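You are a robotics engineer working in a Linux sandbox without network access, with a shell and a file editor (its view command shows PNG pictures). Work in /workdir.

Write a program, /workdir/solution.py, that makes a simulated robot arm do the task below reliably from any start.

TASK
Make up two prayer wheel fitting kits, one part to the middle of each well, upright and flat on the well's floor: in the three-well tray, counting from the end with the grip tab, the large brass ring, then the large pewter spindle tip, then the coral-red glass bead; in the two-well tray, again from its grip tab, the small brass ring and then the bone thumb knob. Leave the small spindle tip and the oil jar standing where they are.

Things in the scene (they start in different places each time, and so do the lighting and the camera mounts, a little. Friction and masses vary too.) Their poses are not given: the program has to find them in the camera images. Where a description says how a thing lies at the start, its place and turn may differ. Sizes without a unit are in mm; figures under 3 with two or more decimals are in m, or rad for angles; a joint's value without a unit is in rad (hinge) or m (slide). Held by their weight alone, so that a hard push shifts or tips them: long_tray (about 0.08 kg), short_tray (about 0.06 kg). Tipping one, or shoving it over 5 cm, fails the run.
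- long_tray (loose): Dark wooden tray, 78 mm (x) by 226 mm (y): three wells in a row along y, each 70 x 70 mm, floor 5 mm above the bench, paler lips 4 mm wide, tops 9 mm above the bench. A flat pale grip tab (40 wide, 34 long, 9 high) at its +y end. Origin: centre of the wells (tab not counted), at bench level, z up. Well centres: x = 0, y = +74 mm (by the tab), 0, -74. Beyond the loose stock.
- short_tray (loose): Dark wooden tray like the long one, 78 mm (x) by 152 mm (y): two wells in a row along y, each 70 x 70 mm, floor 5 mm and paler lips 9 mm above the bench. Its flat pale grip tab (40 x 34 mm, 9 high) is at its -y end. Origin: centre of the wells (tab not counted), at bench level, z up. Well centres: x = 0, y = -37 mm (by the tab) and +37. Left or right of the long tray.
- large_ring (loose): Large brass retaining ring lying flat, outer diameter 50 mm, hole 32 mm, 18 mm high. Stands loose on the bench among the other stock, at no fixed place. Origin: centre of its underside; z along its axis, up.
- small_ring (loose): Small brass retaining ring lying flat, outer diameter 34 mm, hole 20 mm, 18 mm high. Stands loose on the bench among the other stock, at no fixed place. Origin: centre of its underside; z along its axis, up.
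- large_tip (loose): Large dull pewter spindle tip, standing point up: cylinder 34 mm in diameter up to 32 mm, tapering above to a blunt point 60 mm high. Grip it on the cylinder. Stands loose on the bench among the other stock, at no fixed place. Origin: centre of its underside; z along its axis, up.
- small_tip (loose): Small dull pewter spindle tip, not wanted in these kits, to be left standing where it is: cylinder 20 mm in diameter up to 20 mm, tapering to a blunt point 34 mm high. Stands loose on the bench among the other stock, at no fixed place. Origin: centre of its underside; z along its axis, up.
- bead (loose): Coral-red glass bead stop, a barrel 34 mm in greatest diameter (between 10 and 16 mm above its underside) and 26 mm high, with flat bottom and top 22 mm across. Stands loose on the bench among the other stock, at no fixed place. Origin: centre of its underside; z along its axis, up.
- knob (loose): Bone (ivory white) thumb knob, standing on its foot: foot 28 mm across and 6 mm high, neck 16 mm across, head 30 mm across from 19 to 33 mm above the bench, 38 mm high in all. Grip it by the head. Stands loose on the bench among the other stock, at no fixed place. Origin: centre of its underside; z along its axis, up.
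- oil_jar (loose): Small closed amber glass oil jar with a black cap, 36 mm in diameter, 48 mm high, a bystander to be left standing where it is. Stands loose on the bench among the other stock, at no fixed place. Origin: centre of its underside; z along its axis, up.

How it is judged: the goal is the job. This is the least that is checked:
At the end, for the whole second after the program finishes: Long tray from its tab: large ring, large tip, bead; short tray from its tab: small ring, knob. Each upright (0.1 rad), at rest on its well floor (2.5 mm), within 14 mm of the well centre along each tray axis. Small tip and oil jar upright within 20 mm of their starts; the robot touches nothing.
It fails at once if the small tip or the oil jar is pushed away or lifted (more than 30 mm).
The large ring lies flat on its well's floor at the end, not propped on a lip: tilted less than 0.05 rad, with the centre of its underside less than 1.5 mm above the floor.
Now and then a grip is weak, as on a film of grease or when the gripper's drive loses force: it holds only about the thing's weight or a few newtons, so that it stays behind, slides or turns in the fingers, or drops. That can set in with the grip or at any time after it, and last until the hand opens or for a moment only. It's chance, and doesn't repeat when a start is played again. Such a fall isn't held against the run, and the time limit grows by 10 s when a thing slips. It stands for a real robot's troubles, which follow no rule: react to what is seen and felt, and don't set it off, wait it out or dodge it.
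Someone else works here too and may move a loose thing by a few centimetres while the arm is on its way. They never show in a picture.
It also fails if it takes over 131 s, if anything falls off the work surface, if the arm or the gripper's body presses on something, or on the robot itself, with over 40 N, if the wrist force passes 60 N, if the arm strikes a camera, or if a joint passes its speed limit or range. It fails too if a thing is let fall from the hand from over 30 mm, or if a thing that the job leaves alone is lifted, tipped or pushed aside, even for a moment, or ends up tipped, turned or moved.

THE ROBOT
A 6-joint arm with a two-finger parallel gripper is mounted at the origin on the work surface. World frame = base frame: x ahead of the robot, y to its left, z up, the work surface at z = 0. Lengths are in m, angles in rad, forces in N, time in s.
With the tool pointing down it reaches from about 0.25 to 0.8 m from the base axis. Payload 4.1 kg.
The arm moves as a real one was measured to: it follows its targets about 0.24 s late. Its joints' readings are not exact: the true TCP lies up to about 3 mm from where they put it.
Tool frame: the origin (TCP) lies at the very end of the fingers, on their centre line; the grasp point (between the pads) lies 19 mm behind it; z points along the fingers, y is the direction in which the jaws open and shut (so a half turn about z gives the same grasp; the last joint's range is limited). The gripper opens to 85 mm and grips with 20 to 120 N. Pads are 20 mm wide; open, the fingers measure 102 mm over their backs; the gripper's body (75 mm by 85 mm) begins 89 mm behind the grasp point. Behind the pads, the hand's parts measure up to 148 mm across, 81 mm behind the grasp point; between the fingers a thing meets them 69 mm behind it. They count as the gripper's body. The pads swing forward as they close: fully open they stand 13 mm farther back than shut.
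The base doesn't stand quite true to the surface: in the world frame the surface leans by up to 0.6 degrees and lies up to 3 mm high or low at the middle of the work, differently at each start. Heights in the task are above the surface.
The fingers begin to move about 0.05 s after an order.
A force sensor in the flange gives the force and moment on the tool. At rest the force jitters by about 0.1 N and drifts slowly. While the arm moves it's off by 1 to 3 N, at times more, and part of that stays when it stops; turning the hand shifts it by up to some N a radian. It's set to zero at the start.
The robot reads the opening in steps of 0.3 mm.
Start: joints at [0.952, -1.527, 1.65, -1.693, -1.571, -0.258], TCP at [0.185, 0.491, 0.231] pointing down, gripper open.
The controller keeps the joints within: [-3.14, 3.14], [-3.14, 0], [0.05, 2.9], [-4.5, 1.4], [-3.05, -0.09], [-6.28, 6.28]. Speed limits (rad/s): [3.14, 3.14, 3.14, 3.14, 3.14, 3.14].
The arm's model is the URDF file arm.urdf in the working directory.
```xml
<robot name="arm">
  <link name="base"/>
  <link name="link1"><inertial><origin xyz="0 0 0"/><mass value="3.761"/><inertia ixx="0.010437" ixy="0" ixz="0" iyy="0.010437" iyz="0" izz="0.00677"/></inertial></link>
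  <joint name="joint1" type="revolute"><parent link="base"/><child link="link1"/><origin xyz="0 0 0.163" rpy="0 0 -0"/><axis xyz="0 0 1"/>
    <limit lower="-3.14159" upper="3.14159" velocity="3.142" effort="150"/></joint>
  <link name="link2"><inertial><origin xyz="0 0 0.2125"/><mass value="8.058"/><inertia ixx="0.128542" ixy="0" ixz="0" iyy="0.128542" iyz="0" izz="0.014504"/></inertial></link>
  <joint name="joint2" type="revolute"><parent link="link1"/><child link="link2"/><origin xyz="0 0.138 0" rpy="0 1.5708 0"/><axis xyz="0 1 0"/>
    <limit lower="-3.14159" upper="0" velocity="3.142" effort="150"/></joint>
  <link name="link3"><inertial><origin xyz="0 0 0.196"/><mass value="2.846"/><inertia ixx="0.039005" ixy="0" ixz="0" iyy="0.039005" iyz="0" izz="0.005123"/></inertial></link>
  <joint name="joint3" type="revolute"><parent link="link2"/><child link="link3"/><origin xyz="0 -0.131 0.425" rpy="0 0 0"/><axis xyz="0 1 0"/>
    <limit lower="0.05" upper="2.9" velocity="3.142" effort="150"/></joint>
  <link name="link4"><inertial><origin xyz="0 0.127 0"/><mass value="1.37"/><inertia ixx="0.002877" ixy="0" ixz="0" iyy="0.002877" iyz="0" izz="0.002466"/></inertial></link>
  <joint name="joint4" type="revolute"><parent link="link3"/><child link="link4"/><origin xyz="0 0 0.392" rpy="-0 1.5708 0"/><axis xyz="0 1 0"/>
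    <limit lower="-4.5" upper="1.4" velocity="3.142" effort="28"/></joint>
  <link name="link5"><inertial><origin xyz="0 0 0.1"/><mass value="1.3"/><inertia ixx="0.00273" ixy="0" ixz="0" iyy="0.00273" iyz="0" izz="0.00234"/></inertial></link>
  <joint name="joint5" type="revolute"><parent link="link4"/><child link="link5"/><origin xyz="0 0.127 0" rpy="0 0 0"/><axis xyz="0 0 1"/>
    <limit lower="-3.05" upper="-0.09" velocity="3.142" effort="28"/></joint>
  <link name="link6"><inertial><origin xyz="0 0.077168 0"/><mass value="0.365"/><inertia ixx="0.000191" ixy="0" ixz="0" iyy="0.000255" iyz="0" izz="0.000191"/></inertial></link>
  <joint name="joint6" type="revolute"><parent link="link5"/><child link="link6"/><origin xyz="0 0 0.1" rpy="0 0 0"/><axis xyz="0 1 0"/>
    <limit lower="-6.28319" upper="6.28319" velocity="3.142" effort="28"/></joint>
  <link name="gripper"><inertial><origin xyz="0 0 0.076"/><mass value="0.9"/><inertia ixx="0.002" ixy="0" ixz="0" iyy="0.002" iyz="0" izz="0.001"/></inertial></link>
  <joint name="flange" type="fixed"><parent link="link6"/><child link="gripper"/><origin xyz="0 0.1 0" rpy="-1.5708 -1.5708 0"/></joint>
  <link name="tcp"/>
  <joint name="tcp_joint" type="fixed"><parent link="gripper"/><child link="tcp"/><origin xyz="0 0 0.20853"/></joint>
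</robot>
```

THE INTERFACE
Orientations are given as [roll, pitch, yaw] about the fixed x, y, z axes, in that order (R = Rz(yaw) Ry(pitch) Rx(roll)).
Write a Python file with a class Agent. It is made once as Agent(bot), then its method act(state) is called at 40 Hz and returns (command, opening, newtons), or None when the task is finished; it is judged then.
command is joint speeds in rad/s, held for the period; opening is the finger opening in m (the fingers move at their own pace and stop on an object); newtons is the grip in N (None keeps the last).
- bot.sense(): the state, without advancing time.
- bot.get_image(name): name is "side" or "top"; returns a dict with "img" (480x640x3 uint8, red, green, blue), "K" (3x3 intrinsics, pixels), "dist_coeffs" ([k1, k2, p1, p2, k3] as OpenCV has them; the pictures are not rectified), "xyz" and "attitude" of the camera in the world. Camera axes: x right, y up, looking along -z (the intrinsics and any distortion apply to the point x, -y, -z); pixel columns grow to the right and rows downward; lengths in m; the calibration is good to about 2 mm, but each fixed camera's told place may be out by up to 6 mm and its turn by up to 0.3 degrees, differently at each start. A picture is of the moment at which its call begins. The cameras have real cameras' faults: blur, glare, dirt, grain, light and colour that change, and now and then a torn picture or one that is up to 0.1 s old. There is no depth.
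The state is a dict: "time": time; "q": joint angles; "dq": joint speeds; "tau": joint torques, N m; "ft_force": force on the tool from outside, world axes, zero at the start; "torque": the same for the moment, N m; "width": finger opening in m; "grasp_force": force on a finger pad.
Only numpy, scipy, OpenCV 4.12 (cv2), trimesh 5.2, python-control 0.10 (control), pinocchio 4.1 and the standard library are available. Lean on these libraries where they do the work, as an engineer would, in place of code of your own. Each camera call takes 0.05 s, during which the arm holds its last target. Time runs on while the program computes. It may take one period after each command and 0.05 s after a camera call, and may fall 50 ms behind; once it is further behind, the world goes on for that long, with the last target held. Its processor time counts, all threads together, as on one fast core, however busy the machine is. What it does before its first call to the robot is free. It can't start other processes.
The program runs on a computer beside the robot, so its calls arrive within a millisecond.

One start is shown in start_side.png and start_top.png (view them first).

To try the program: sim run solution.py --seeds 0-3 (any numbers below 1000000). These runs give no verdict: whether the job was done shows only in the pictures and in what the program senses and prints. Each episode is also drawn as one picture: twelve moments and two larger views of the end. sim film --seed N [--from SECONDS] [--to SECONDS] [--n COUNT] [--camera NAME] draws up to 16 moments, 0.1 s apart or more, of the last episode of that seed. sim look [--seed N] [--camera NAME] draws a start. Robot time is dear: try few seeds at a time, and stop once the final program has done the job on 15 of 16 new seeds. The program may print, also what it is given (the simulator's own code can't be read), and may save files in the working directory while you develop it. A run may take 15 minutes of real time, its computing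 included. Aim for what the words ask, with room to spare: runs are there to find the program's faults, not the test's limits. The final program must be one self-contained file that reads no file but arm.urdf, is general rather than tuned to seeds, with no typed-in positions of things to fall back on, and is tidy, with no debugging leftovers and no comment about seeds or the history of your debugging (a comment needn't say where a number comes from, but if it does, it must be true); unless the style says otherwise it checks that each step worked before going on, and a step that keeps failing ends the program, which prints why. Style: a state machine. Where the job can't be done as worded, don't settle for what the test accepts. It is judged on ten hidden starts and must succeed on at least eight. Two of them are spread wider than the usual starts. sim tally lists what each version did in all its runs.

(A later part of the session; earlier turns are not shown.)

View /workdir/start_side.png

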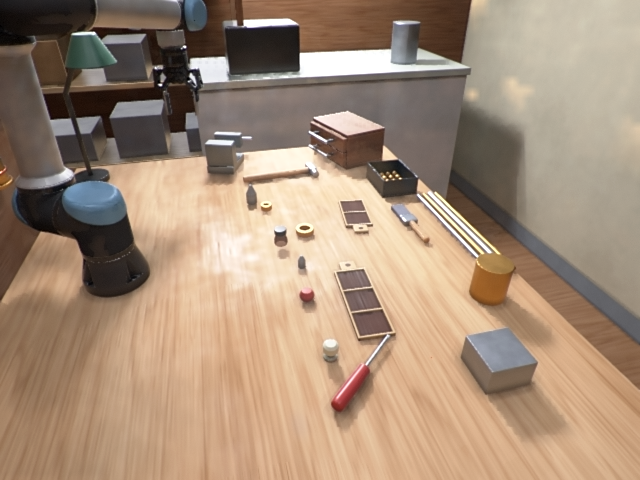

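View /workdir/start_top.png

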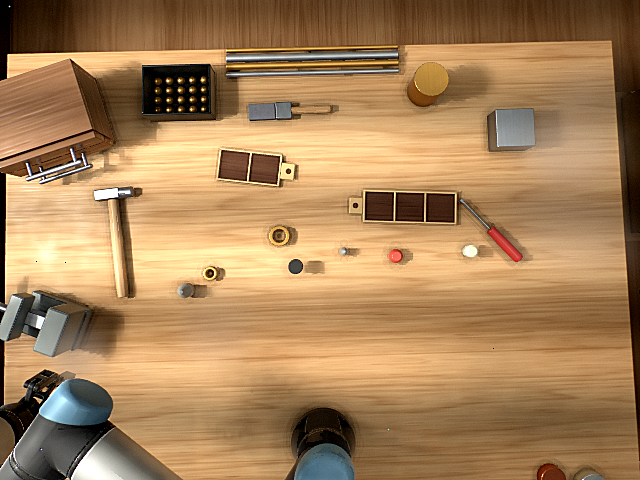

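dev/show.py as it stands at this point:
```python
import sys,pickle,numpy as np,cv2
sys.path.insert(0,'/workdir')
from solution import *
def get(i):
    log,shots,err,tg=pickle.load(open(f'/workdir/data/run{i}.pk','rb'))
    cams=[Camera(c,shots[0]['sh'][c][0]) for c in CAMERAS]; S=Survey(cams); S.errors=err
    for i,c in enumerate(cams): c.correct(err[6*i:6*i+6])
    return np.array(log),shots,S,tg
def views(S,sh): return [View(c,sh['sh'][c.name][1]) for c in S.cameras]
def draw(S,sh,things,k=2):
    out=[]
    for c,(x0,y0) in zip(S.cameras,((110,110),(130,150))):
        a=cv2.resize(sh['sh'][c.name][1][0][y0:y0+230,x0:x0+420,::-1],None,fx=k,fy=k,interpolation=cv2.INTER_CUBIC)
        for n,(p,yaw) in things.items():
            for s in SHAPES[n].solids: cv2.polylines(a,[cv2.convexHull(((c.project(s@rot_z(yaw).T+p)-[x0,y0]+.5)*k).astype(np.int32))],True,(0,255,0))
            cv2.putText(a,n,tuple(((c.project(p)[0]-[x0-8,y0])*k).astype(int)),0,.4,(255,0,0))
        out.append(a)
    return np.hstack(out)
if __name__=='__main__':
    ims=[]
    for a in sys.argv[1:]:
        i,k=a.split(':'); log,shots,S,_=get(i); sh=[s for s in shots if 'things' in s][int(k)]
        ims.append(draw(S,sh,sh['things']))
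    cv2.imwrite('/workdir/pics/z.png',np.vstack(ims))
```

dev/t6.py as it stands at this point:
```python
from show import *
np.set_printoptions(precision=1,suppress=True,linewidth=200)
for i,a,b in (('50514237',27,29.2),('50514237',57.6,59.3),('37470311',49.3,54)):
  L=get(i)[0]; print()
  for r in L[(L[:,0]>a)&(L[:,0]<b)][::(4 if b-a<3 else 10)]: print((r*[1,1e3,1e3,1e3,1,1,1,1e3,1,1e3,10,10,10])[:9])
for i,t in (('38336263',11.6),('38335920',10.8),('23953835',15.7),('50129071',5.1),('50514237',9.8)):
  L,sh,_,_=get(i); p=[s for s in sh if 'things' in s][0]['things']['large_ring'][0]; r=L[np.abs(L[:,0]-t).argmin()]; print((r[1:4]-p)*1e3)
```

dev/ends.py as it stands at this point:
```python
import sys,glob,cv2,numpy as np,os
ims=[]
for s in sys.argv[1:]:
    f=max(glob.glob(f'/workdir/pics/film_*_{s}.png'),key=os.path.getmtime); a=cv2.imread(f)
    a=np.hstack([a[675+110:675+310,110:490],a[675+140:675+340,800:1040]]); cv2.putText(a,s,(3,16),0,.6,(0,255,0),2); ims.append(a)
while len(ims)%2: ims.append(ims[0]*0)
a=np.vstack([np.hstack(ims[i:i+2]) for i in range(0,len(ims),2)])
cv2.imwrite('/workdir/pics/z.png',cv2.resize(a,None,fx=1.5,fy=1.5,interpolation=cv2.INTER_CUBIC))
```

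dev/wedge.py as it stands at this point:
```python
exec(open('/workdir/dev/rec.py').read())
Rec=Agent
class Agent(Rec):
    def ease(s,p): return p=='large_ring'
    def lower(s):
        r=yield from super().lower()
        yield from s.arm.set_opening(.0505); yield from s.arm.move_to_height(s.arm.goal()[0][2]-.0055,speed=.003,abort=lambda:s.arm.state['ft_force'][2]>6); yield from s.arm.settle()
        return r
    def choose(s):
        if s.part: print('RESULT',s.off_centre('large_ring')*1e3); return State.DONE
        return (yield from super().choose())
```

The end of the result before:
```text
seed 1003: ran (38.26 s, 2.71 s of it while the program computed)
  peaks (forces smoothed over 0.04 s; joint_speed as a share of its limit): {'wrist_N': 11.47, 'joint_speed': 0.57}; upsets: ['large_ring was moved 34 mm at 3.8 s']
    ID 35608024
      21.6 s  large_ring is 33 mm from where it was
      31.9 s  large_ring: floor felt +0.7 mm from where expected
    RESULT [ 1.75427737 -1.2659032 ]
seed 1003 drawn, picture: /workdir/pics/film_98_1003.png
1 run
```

```bash
cd /workdir; cat > dev/t6.py <<'E'
from show import *
np.set_printoptions(precision=1,suppress=True,linewidth=200)
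L=get(sys.argv[1])[0]
for r in L[(L[:,0]>float(sys.argv[2]))&(L[:,0]<float(sys.argv[3]))][::4]: print((r*[1,1e3,1e3,1e3,1,1,1,1e3,1,1e3,10,10,10])[:10])
E
python3 dev/t6.py 35608024 31.5 35.6
```

```text
[ 31.5 687.6 -33.8  11.1   0.4   0.3  -0.1  48.2  25.9   0. ]
[ 31.6 687.6 -33.8  10.4   0.1   0.4  -0.2  48.2  25.9   0. ]
[ 31.7 687.6 -33.8   9.9   0.2   0.3  -0.5  48.2  25.9   0. ]
[ 31.8 687.7 -33.9   9.7  -0.7   0.4   4.3  48.2  26.3   0. ]
[ 31.9 687.6 -33.8  10.    0.    0.2  -0.2  48.2  25.9  50.5]
[ 32.  687.6 -33.8  10.    0.2   0.3  -0.7  50.5   3.   50.5]
[ 32.1 687.6 -33.8   9.9  -0.    0.3  -0.5  50.5   3.   50.5]
[ 32.2 687.6 -33.8   9.8   0.2   0.3  -0.4  50.5   3.   50.5]
[ 32.3 687.6 -33.8   9.7   0.2   0.4  -0.4  50.5   3.   50.5]
[ 32.4 687.6 -33.8   9.6   0.1   0.4  -0.3  50.5   3.   50.5]
[ 32.5 687.6 -33.8   9.4   0.2   0.2  -0.3  50.5   3.   50.5]
[ 32.6 687.6 -33.8   9.2  -0.3   0.1   2.   50.5   3.1  50.5]
[ 32.7 687.8 -33.9   9.1  -0.8   0.2   4.9  50.5   3.2  50.5]
[ 32.8 687.9 -33.9   9.   -1.6   0.5   7.5  50.5   3.4  50.5]
[ 32.9 688.  -33.9   8.7  -1.8   0.3   7.3  50.5   3.4  50.5]
[ 33.  688.  -33.9   8.5  -1.5   0.1   7.5  50.5   3.4  50.5]
[ 33.1 688.  -33.9   8.4  -1.9  -0.1   8.   50.5   3.5  50.5]
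[ 33.2 688.  -33.9   8.4  -1.8   0.    7.9  50.5   3.5  50.5]
[ 33.3 688.  -33.9   8.4  -2.   -0.    8.3  50.5   3.5  50.5]
[ 33.4 688.  -33.9   8.4  -1.5   0.2   7.7  50.5   3.5  50.5]
[ 33.5 688.  -34.    8.3  -1.7  -0.1   7.5  50.5   3.5  50.5]
[ 33.6 688.  -33.9   8.3  -1.9  -0.    7.9  50.5   3.5  50.5]
[ 33.7 688.  -33.9   8.4  -1.6  -0.1   7.7  50.5   3.5  50.5]
[ 33.8 688.  -33.9   8.3  -1.6   0.    7.9  50.5   3.5  50.5]
[ 33.9 688.  -33.9   8.3  -1.6  -0.1   7.9  50.5   3.5  50.5]
[ 34.  688.  -33.9   8.3  -1.7   0.1   7.8  50.5   3.5  50.5]
[ 34.1 688.  -33.9   8.4  -1.8   0.1   7.6  50.5   3.5  66. ]
[ 34.2 687.7 -33.9   7.7  -0.   -0.    0.5  64.    0.   66. ]
[ 34.3 687.6 -33.8   7.6  -0.2   0.1   0.2  66.    0.   66. ]
[ 34.4 687.5 -33.8   8.4   0.4   0.3  -0.2  66.    0.   66. ]
[ 34.5 687.4 -33.8  15.1   0.2   0.6  -1.9  66.    0.   66. ]
[ 34.6 687.7 -33.9  31.3  -0.2   0.2  -1.2  66.    0.   66. ]
[ 34.7 688.3 -34.   51.    0.8   0.2   0.3  66.    0.   66. ]
[ 34.8 688.3 -34.   65.1   0.1  -0.2   1.   66.    0.   66. ]
[ 34.9 688.1 -33.9  72.3   0.    0.1   0.5  66.    0.   66. ]
[ 35.  687.5 -33.9  75.6   0.6   0.1   0.4  66.    0.   66. ]
[ 35.1 683.9 -33.7  77.    1.    0.5   0.2  66.    0.   66. ]
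[ 35.2 672.5 -33.3  77.7   1.8  -0.3  -0.3  66.    0.   66. ]
[ 35.3 649.2 -32.4  78.4   1.3  -0.5   0.3  66.    0.   66. ]
[ 35.4 612.5 -31.2  79.7   2.1   1.7   0.3  66.    0.   66. ]
[ 35.5 563.5 -29.7  81.6   1.7  -0.2   0.8  66.    0.   66. ]
```

```bash
cd /workdir; sed -i 's/set_opening(.0505)/set_opening(.052); yield from s.arm.wait(.2)/' dev/wedge.py; sim run dev/wedge.py --seeds 1003 | grep -v -e "   off" -e printed | cut -c1-200 | tee data/o.txt; python3 dev/t6.py $(awk '/ID/{print $2}' data/o.txt) 33.6 38 | awk 'NR%2'
```

```text
seed 1003: ran (38.29 s, 2.69 s of it while the program computed)
  peaks (forces smoothed over 0.04 s; joint_speed as a share of its limit): {'wrist_N': 11.47, 'joint_speed': 0.57}; upsets: ['large_ring was moved 34 mm at 3.7 s']
    ID 44776813
      21.6 s  large_ring is 33 mm from where it was
      31.9 s  large_ring: floor felt +0.7 mm from where expected
    RESULT [ 0.67194061 -0.84786996]
seed 1003 drawn, picture: /workdir/pics/film_99_1003.png
1 run
[ 33.6 687.2 -34.2   5.6   0.1  -0.    0.6  51.9   0.   52. ]
[ 33.8 687.2 -34.2   4.8   0.2   0.1   0.5  51.9   0.   52. ]
[ 34.  687.2 -34.2   4.5  -0.    0.2   0.4  51.9   0.   52. ]
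[ 34.2 687.2 -34.2   4.3  -0.7  -0.    1.2  58.    0.7  66. ]
[ 34.4 687.2 -34.2   4.6   0.3   0.3   0.1  66.    0.   66. ]
[ 34.6 687.1 -34.2  22.1  -0.2   0.2  -1.6  66.    0.   66. ]
[ 34.8 688.  -34.4  59.5   0.1  -0.2   1.1  66.    0.   66. ]
[ 35.  687.5 -34.3  74.4   0.3   0.1   0.5  66.    0.   66. ]
[ 35.2 679.1 -33.9  77.4   1.6  -0.3  -0.3  66.    0.   66. ]
[ 35.4 632.1 -32.2  79.    2.2   1.6   0.3  66.    0.   66. ]
[ 35.6 535.2 -29.1  82.7   1.7  -1.2  -0.2  66.    0.   66. ]
[ 35.8 415.9 -24.9  86.5   0.4  -0.6   0.7  66.    0.   66. ]
[ 36.  322.6 -19.4  85.3  -1.9   0.9   1.2  66.    0.   66. ]
[ 36.2 281.9 -15.2  81.   -0.4  -0.    0.7  66.    0.   66. ]
```

```bash
cd /workdir; sed -i 's/-.0055/-.0068/' dev/wedge.py; sim run dev/wedge.py --seeds 1003 | grep -v -e "   off" -e printed | cut -c1-200 | tee data/o.txt; python3 dev/t6.py $(awk '/ID/{print $2}' data/o.txt) 34.2 38 | awk 'NR%2'
```

```text
seed 1003: ran (40.79 s, 2.84 s of it while the program computed)
  peaks (forces smoothed over 0.04 s; joint_speed as a share of its limit): {'wrist_N': 11.47, 'joint_speed': 0.57}; upsets: ['large_ring was moved 34 mm at 3.9 s']
    ID 53027337
      21.8 s  large_ring is 33 mm from where it was
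      32.1 s  large_ring: floor felt +0.7 mm from where expected
      36.6 s  large_ring: the fingers did not open fully; trying again
    RESULT [-0.04448536 -1.19917516]
seed 1003 drawn, picture: /workdir/pics/film_100_1003.png
1 run
[ 34.2 687.3 -34.2   4.2   0.1   0.2   0.4  51.9   0.   52. ]
[ 34.4 687.3 -34.2   3.5   0.1   0.4   0.2  51.9   0.   52. ]
[ 34.6 687.2 -34.2   3.2  -0.1   0.1   0.2  51.9   0.   52. ]
[ 34.8 687.3 -34.2   3.1  -0.    0.2   0.2  51.9   0.   66. ]
[ 35.  687.2 -34.2   2.9   0.    0.1  -1.1  58.   26.3  66. ]
[ 35.2 687.2 -34.2   2.9   0.1  -0.   -1.1  58.   26.3  66. ]
[ 35.4 687.2 -34.2   2.9   0.2  -0.1  -1.3  58.   26.3  66. ]
[ 35.6 687.2 -34.2   2.9   0.1  -0.1  -1.   58.   26.3  66. ]
[ 35.8 687.2 -34.2   2.9   0.2   0.1  -1.1  58.   26.3  52. ]
[ 36.  687.3 -34.2   3.    0.1   0.2   0.4  51.9   0.   52. ]
[ 36.2 687.2 -34.2   3.6   0.1   0.2   0.5  51.9   0.   52. ]
[ 36.4 687.3 -34.2   5.7  -0.2  -0.2  -0.1  51.9   0.   52. ]
[ 36.6 687.3 -34.2   6.8   0.   -0.1   0.1  51.9   0.   52. ]
[ 36.8 687.3 -34.2   7.   -0.2  -0.    0.2  61.7   0.   66. ]
[ 37.  687.1 -34.2   7.7  -0.3  -0.1  -0.8  66.    0.   66. ]
[ 37.2 687.3 -34.3  28.7   0.5   0.1  -1.   66.    0.   66. ]
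[ 37.4 687.9 -34.4  63.3   0.3   0.4   1.1  66.    0.   66. ]
[ 37.6 687.3 -34.3  75.2   0.3  -0.2   0.1  66.    0.   66. ]
[ 37.8 676.  -33.8  77.6   1.9   0.2  -0.4  66.    0.   66. ]
```

```bash
cd /workdir; sim run solution.py --seeds 2000-2007 > data/f1.txt; grep -v -e printed -e drawn -e "floor felt [+-]0\." data/f1.txt | sed 's/(forces.*limit)//' | cut -c1-200; python3 dev/ends.py $(seq 2000 2007)
```

View /workdir/pics/z.png

```text
seed 2000: ran (94.36 s, 4.26 s of it while the program computed)
  peaks : {'wrist_N': 10.56, 'joint_speed': 0.55}; upsets: ['large_ring was moved 18 mm at 5.9 s']
      20.6 s  large_ring is 24 mm from where it was
      43.8 s  bead: floor felt +1.9 mm from where expected
      50.9 s  large_ring: it slipped out; trying again
      93.1 s  done; off centre in mm: large_ring 1.1, large_tip 1.7, bead 0.7, small_ring 0.9, knob 0.8
seed 2001: ran (99.56 s, 4.31 s of it while the program computed)
  peaks : {'wrist_N': 13.96, 'joint_speed': 0.7}
      43.0 s  small_ring: it slipped out; trying again
      98.3 s  done; off centre in mm: large_ring 1.8, large_tip 2.5, bead 0.4, small_ring 0.0, knob 0.4
seed 2002: ran (85.95 s, 3.92 s of it while the program computed)
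  peaks : {'wrist_N': 12.28, 'joint_speed': 0.58}
      84.7 s  done; off centre in mm: large_ring 1.2, large_tip 1.8, bead 1.2, small_ring 1.8, knob 1.4
seed 2003: ran (94.54 s, 4.27 s of it while the program computed)
  peaks : {'wrist_N': 11.47, 'joint_speed': 0.58}
      27.9 s  knob: it slipped out; trying again
      52.2 s  small_ring: floor not felt; the next look will tell
      93.2 s  done; off centre in mm: large_ring 0.9, large_tip 1.8, bead 1.7, small_ring 1.2, knob 2.6
seed 2004: ran (94.32 s, 3.82 s of it while the program computed)
  peaks : {'wrist_N': 20.72, 'joint_speed': 0.64}; upsets: ['large_ring was moved 35 mm at 2.9 s']
      20.5 s  large_ring is 34 mm from where it was
      26.7 s  large_tip: it slipped out; trying again
      52.7 s  knob: floor felt +6.6 mm from where expected
      93.0 s  done; off centre in mm: large_ring 0.8, large_tip 0.8, bead 0.8, small_ring 0.8, knob 0.5
seed 2005: ran (87.39 s, 3.99 s of it while the program computed)
  peaks : {'wrist_N': 9.51, 'joint_speed': 0.59}; upsets: ['large_ring was moved 27 mm at 5.2 s']
      22.4 s  large_ring is 34 mm from where it was
      86.1 s  done; off centre in mm: large_ring 0.0, large_tip 1.0, bead 1.6, small_ring 1.2, knob 0.4
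seed 2006: ran (89.51 s, 4.36 s of it while the program computed)
  peaks : {'wrist_N': 11.8, 'joint_speed': 0.7}; upsets: ['large_ring was moved 24 mm at 16.3 s']
      24.1 s  large_ring is 25 mm from where it was
      88.2 s  done; off centre in mm: large_ring 1.1, large_tip 1.4, bead 1.1, small_ring 0.9, knob 0.7
seed 2007: ran (93.77 s, 3.82 s of it while the program computed)
  peaks : {'wrist_N': 18.31, 'joint_speed': 0.55}; upsets: ['large_ring was moved 34 mm at 14.0 s']
      21.2 s  large_ring is 32 mm from where it was
      77.5 s  large_tip: it slipped out; trying again
      92.5 s  done; off centre in mm: large_ring 0.8, large_tip 0.4, bead 0.4, small_ring 0.9, knob 1.1
8 run
```

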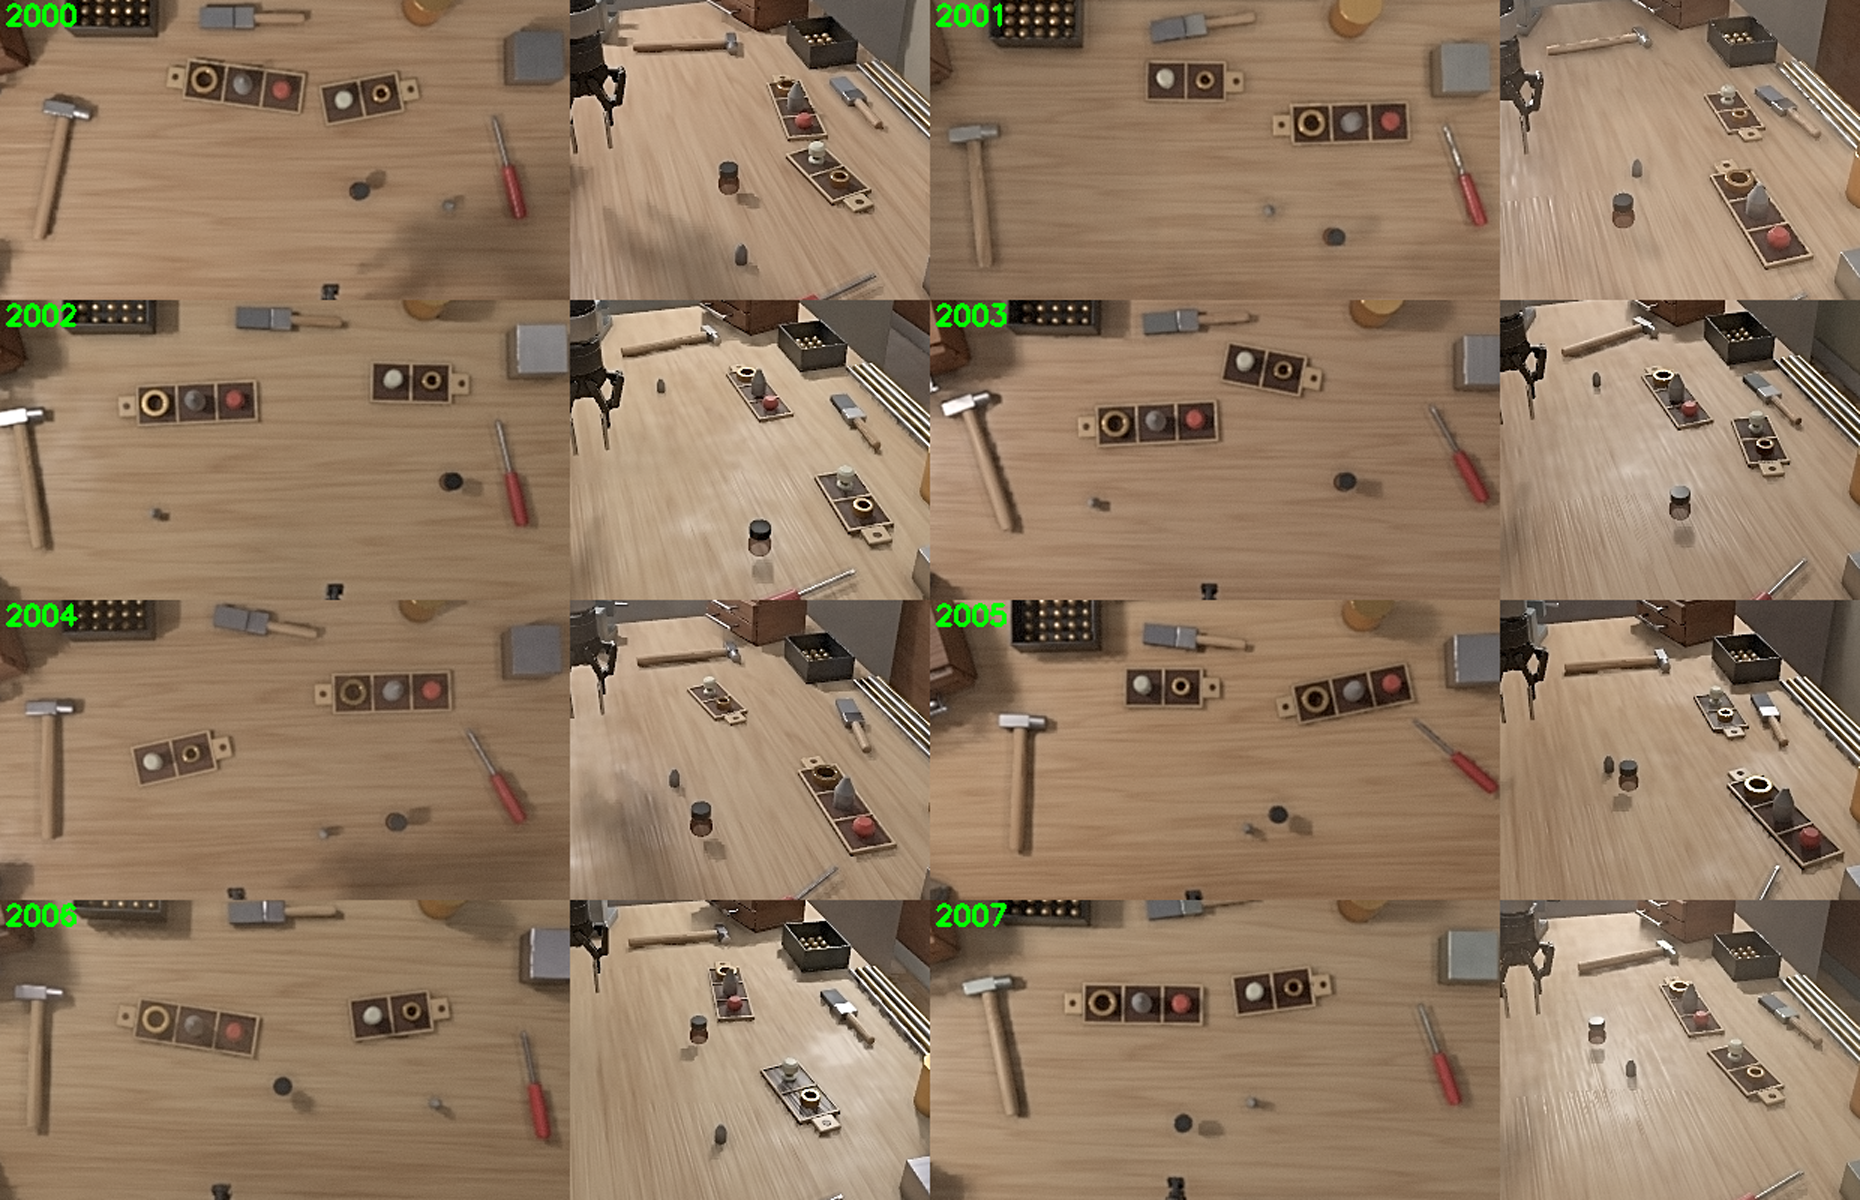

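```bash
cd /workdir; sim run solution.py --seeds 2008-2015 > data/f2.txt; grep -v -e printed -e drawn -e "floor felt [+-]0\." data/f2.txt | sed 's/(forces.*limit)//' | cut -c1-200; python3 dev/ends.py $(seq 2008 2015); sim tally
```

View /workdir/pics/z.png

```text
seed 2008: ran (100.3 s, 4.67 s of it while the program computed)
  peaks : {'wrist_N': 30.7, 'joint_speed': 0.73}
      40.5 s  small_ring: it slipped out; trying again
      48.3 s  large_tip: it slipped out; trying again
      99.0 s  done; off centre in mm: large_ring 0.4, large_tip 0.8, bead 0.4, small_ring 2.1, knob 1.3
seed 2009: ran (93.53 s, 3.86 s of it while the program computed)
  peaks : {'wrist_N': 8.8, 'joint_speed': 0.57}; upsets: ['large_ring was moved 31 mm at 14.7 s']
      22.1 s  large_ring is 26 mm from where it was
      92.2 s  done; off centre in mm: large_ring 0.8, large_tip 1.3, bead 1.2, small_ring 0.8, knob 0.8
seed 2010: ran (93.51 s, 3.88 s of it while the program computed)
  peaks : {'wrist_N': 9.08, 'joint_speed': 0.55}
      49.4 s  small_ring: floor not felt; the next look will tell
      92.2 s  done; off centre in mm: large_ring 0.8, large_tip 1.2, bead 1.8, small_ring 0.0, knob 0.9
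seed 2011: ran (86.81 s, 3.83 s of it while the program computed)
  peaks : {'wrist_N': 13.25, 'joint_speed': 0.58}; upsets: ['large_ring was moved 30 mm at 15.0 s']
      22.1 s  large_ring is 34 mm from where it was
      85.5 s  done; off centre in mm: large_ring 0.0, large_tip 0.4, bead 1.6, small_ring 0.8, knob 0.5
seed 2012: ran (90.33 s, 3.56 s of it while the program computed)
  peaks : {'wrist_N': 11.91, 'joint_speed': 0.59}
      89.0 s  done; off centre in mm: large_ring 0.4, large_tip 0.7, bead 0.5, small_ring 1.1, knob 0.0
seed 2013: ran (90.62 s, 4.12 s of it while the program computed)
  peaks : {'wrist_N': 12.65, 'joint_speed': 0.58}; upsets: ['large_ring was moved 24 mm at 3.8 s']
      22.2 s  large_ring is 24 mm from where it was
      89.3 s  done; off centre in mm: large_ring 1.3, large_tip 1.5, bead 1.1, small_ring 0.8, knob 1.2
seed 2014: ran (97.76 s, 4.33 s of it while the program computed)
  peaks : {'wrist_N': 11.49, 'joint_speed': 0.7}; upsets: ['large_ring was moved 28 mm at 9.7 s']
      22.3 s  large_ring is 21 mm from where it was
      32.3 s  small_ring: floor felt +3.3 mm from where expected
      68.2 s  bead: it slipped out; trying again
      96.5 s  done; off centre in mm: large_ring 0.4, large_tip 2.4, bead 1.2, small_ring 1.5, knob 1.1
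seed 2015: ran (88.93 s, 3.32 s of it while the program computed)
  peaks : {'wrist_N': 11.96, 'joint_speed': 0.73}; upsets: ['large_ring was moved 31 mm at 10.9 s']
      23.2 s  large_ring is 30 mm from where it was
      87.6 s  done; off centre in mm: large_ring 1.3, large_tip 2.2, bead 1.5, small_ring 1.7, knob 2.6
8 run
version 1, dev/grab.py: 64 runs, on seeds 0-23,100-139; peak wrist force 0 N, highest fall 0 mm, largest shift of a thing to be left alone 0 mm
version 2, dev/probe.py: 1 runs, on seeds 1; peak wrist force 61 N, highest fall 0 mm, largest shift of a thing to be left alone 0 mm
version 3, dev/probe.py: 1 runs, on seeds 1; peak wrist force 9 N, highest fall 0 mm, largest shift of a thing to be left alone 0 mm
version 4, dev/rec.py: 22 runs, on seeds 1-11; peak wrist force 75 N, highest fall 0 mm, largest shift of a thing to be left alone 0 mm
version 5, dev/rec.py: 1 runs, on seeds 6; peak wrist force 12 N, highest fall 0 mm, largest shift of a thing to be left alone 0 mm
version 6, dev/fault.py: 2 runs, on seeds 8-9; peak wrist force 20 N, highest fall 16 mm, largest shift of a thing to be left alone 0 mm
version 7, dev/topple.py: 2 runs, on seeds 5,7; peak wrist force 11 N, highest fall 1 mm, largest shift of a thing to be left alone 0 mm
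version 8, solution.py: 4 runs, on seeds 1000-1003; peak wrist force 14 N, highest fall 0 mm, largest shift of a thing to be left alone 0 mm
version 9, dev/wedge.py: 1 runs, on seeds 1003; peak wrist force 12 N, highest fall 0 mm, largest shift of a thing to be left alone 0 mm
version 10, dev/wedge.py: 1 runs, on seeds 1003; peak wrist force 12 N, highest fall 0 mm, largest shift of a thing to be left alone 0 mm
version 11, dev/wedge.py: 1 runs, on seeds 1003; peak wrist force 12 N, highest fall 0 mm, largest shift of a thing to be left alone 0 mm
version 12, solution.py as it stands: 16 runs, on seeds 2000-2015; peak wrist force 31 N, highest fall 0 mm, largest shift of a thing to be left alone 0 mm
```

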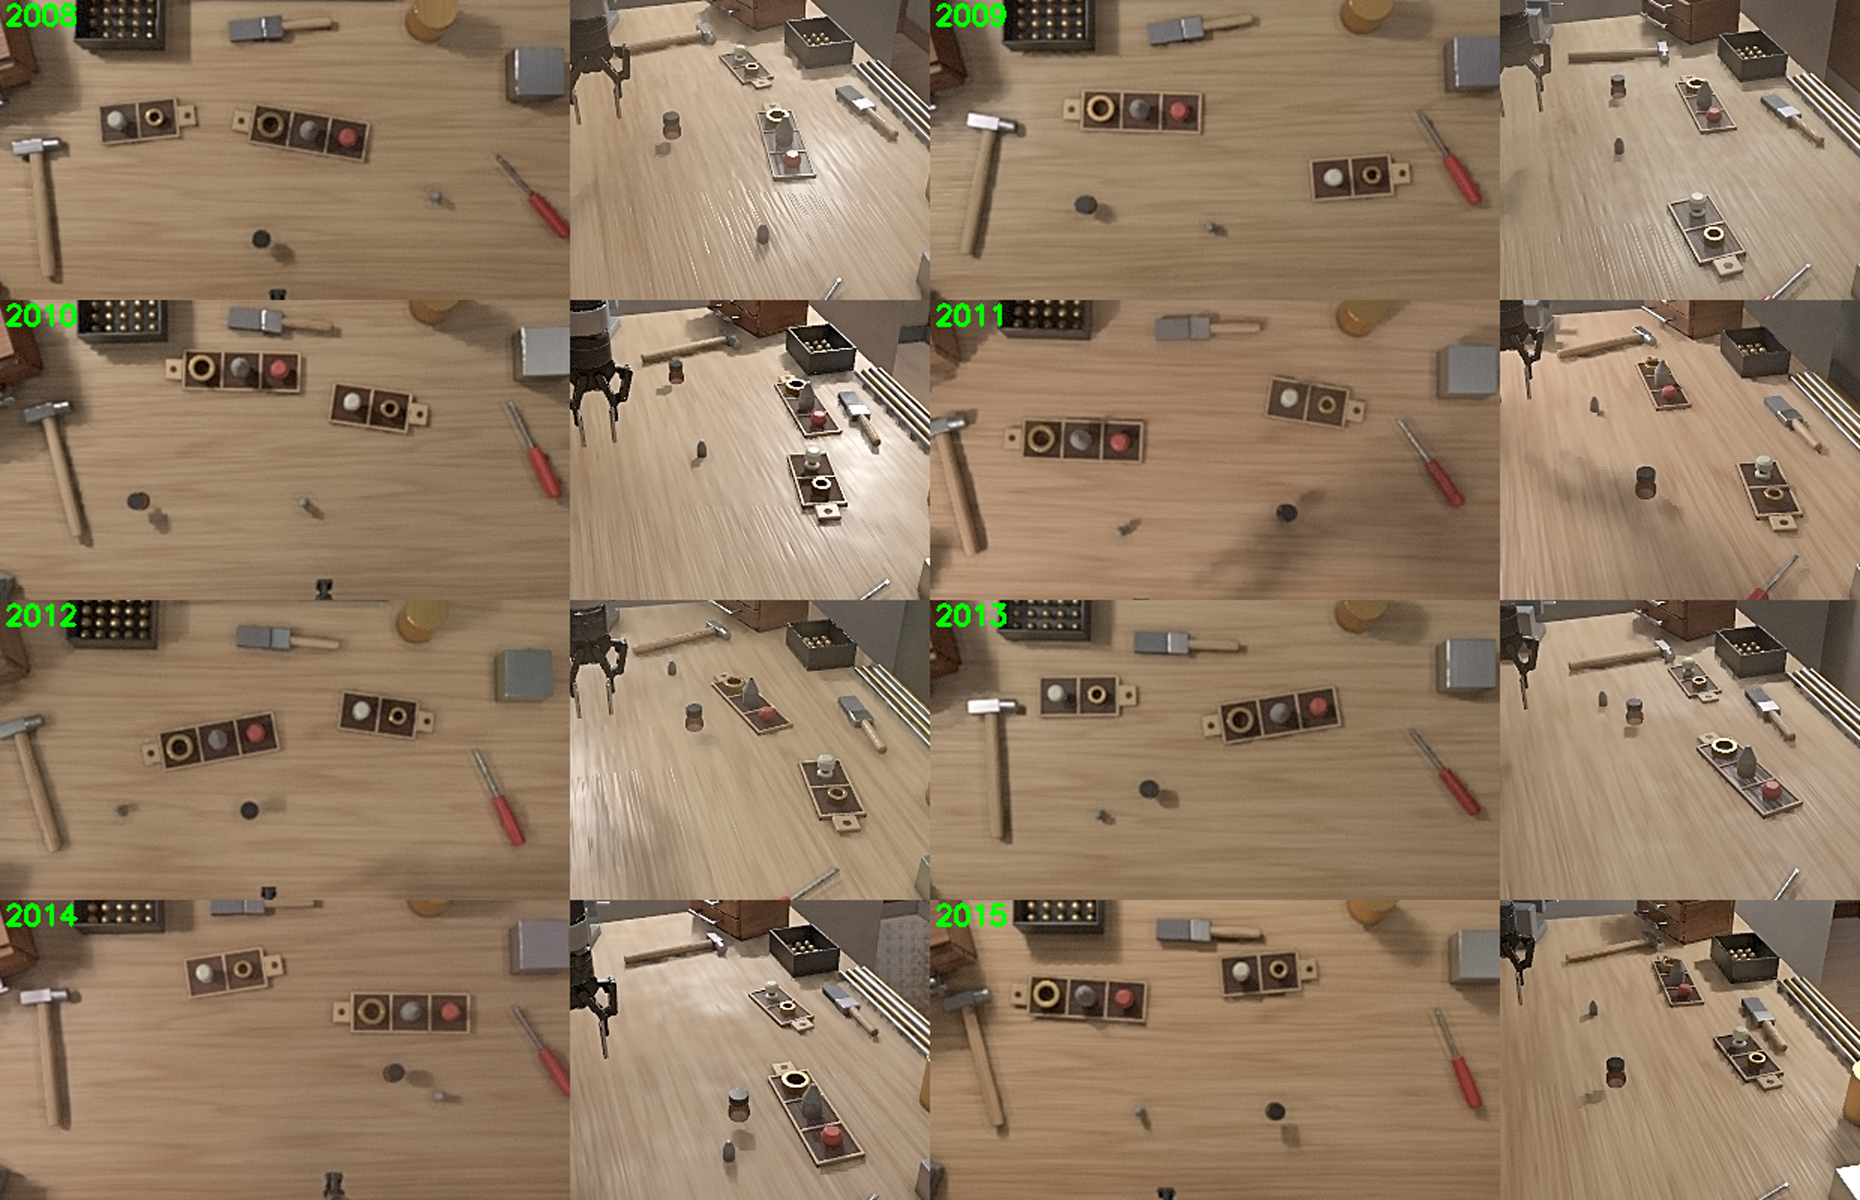

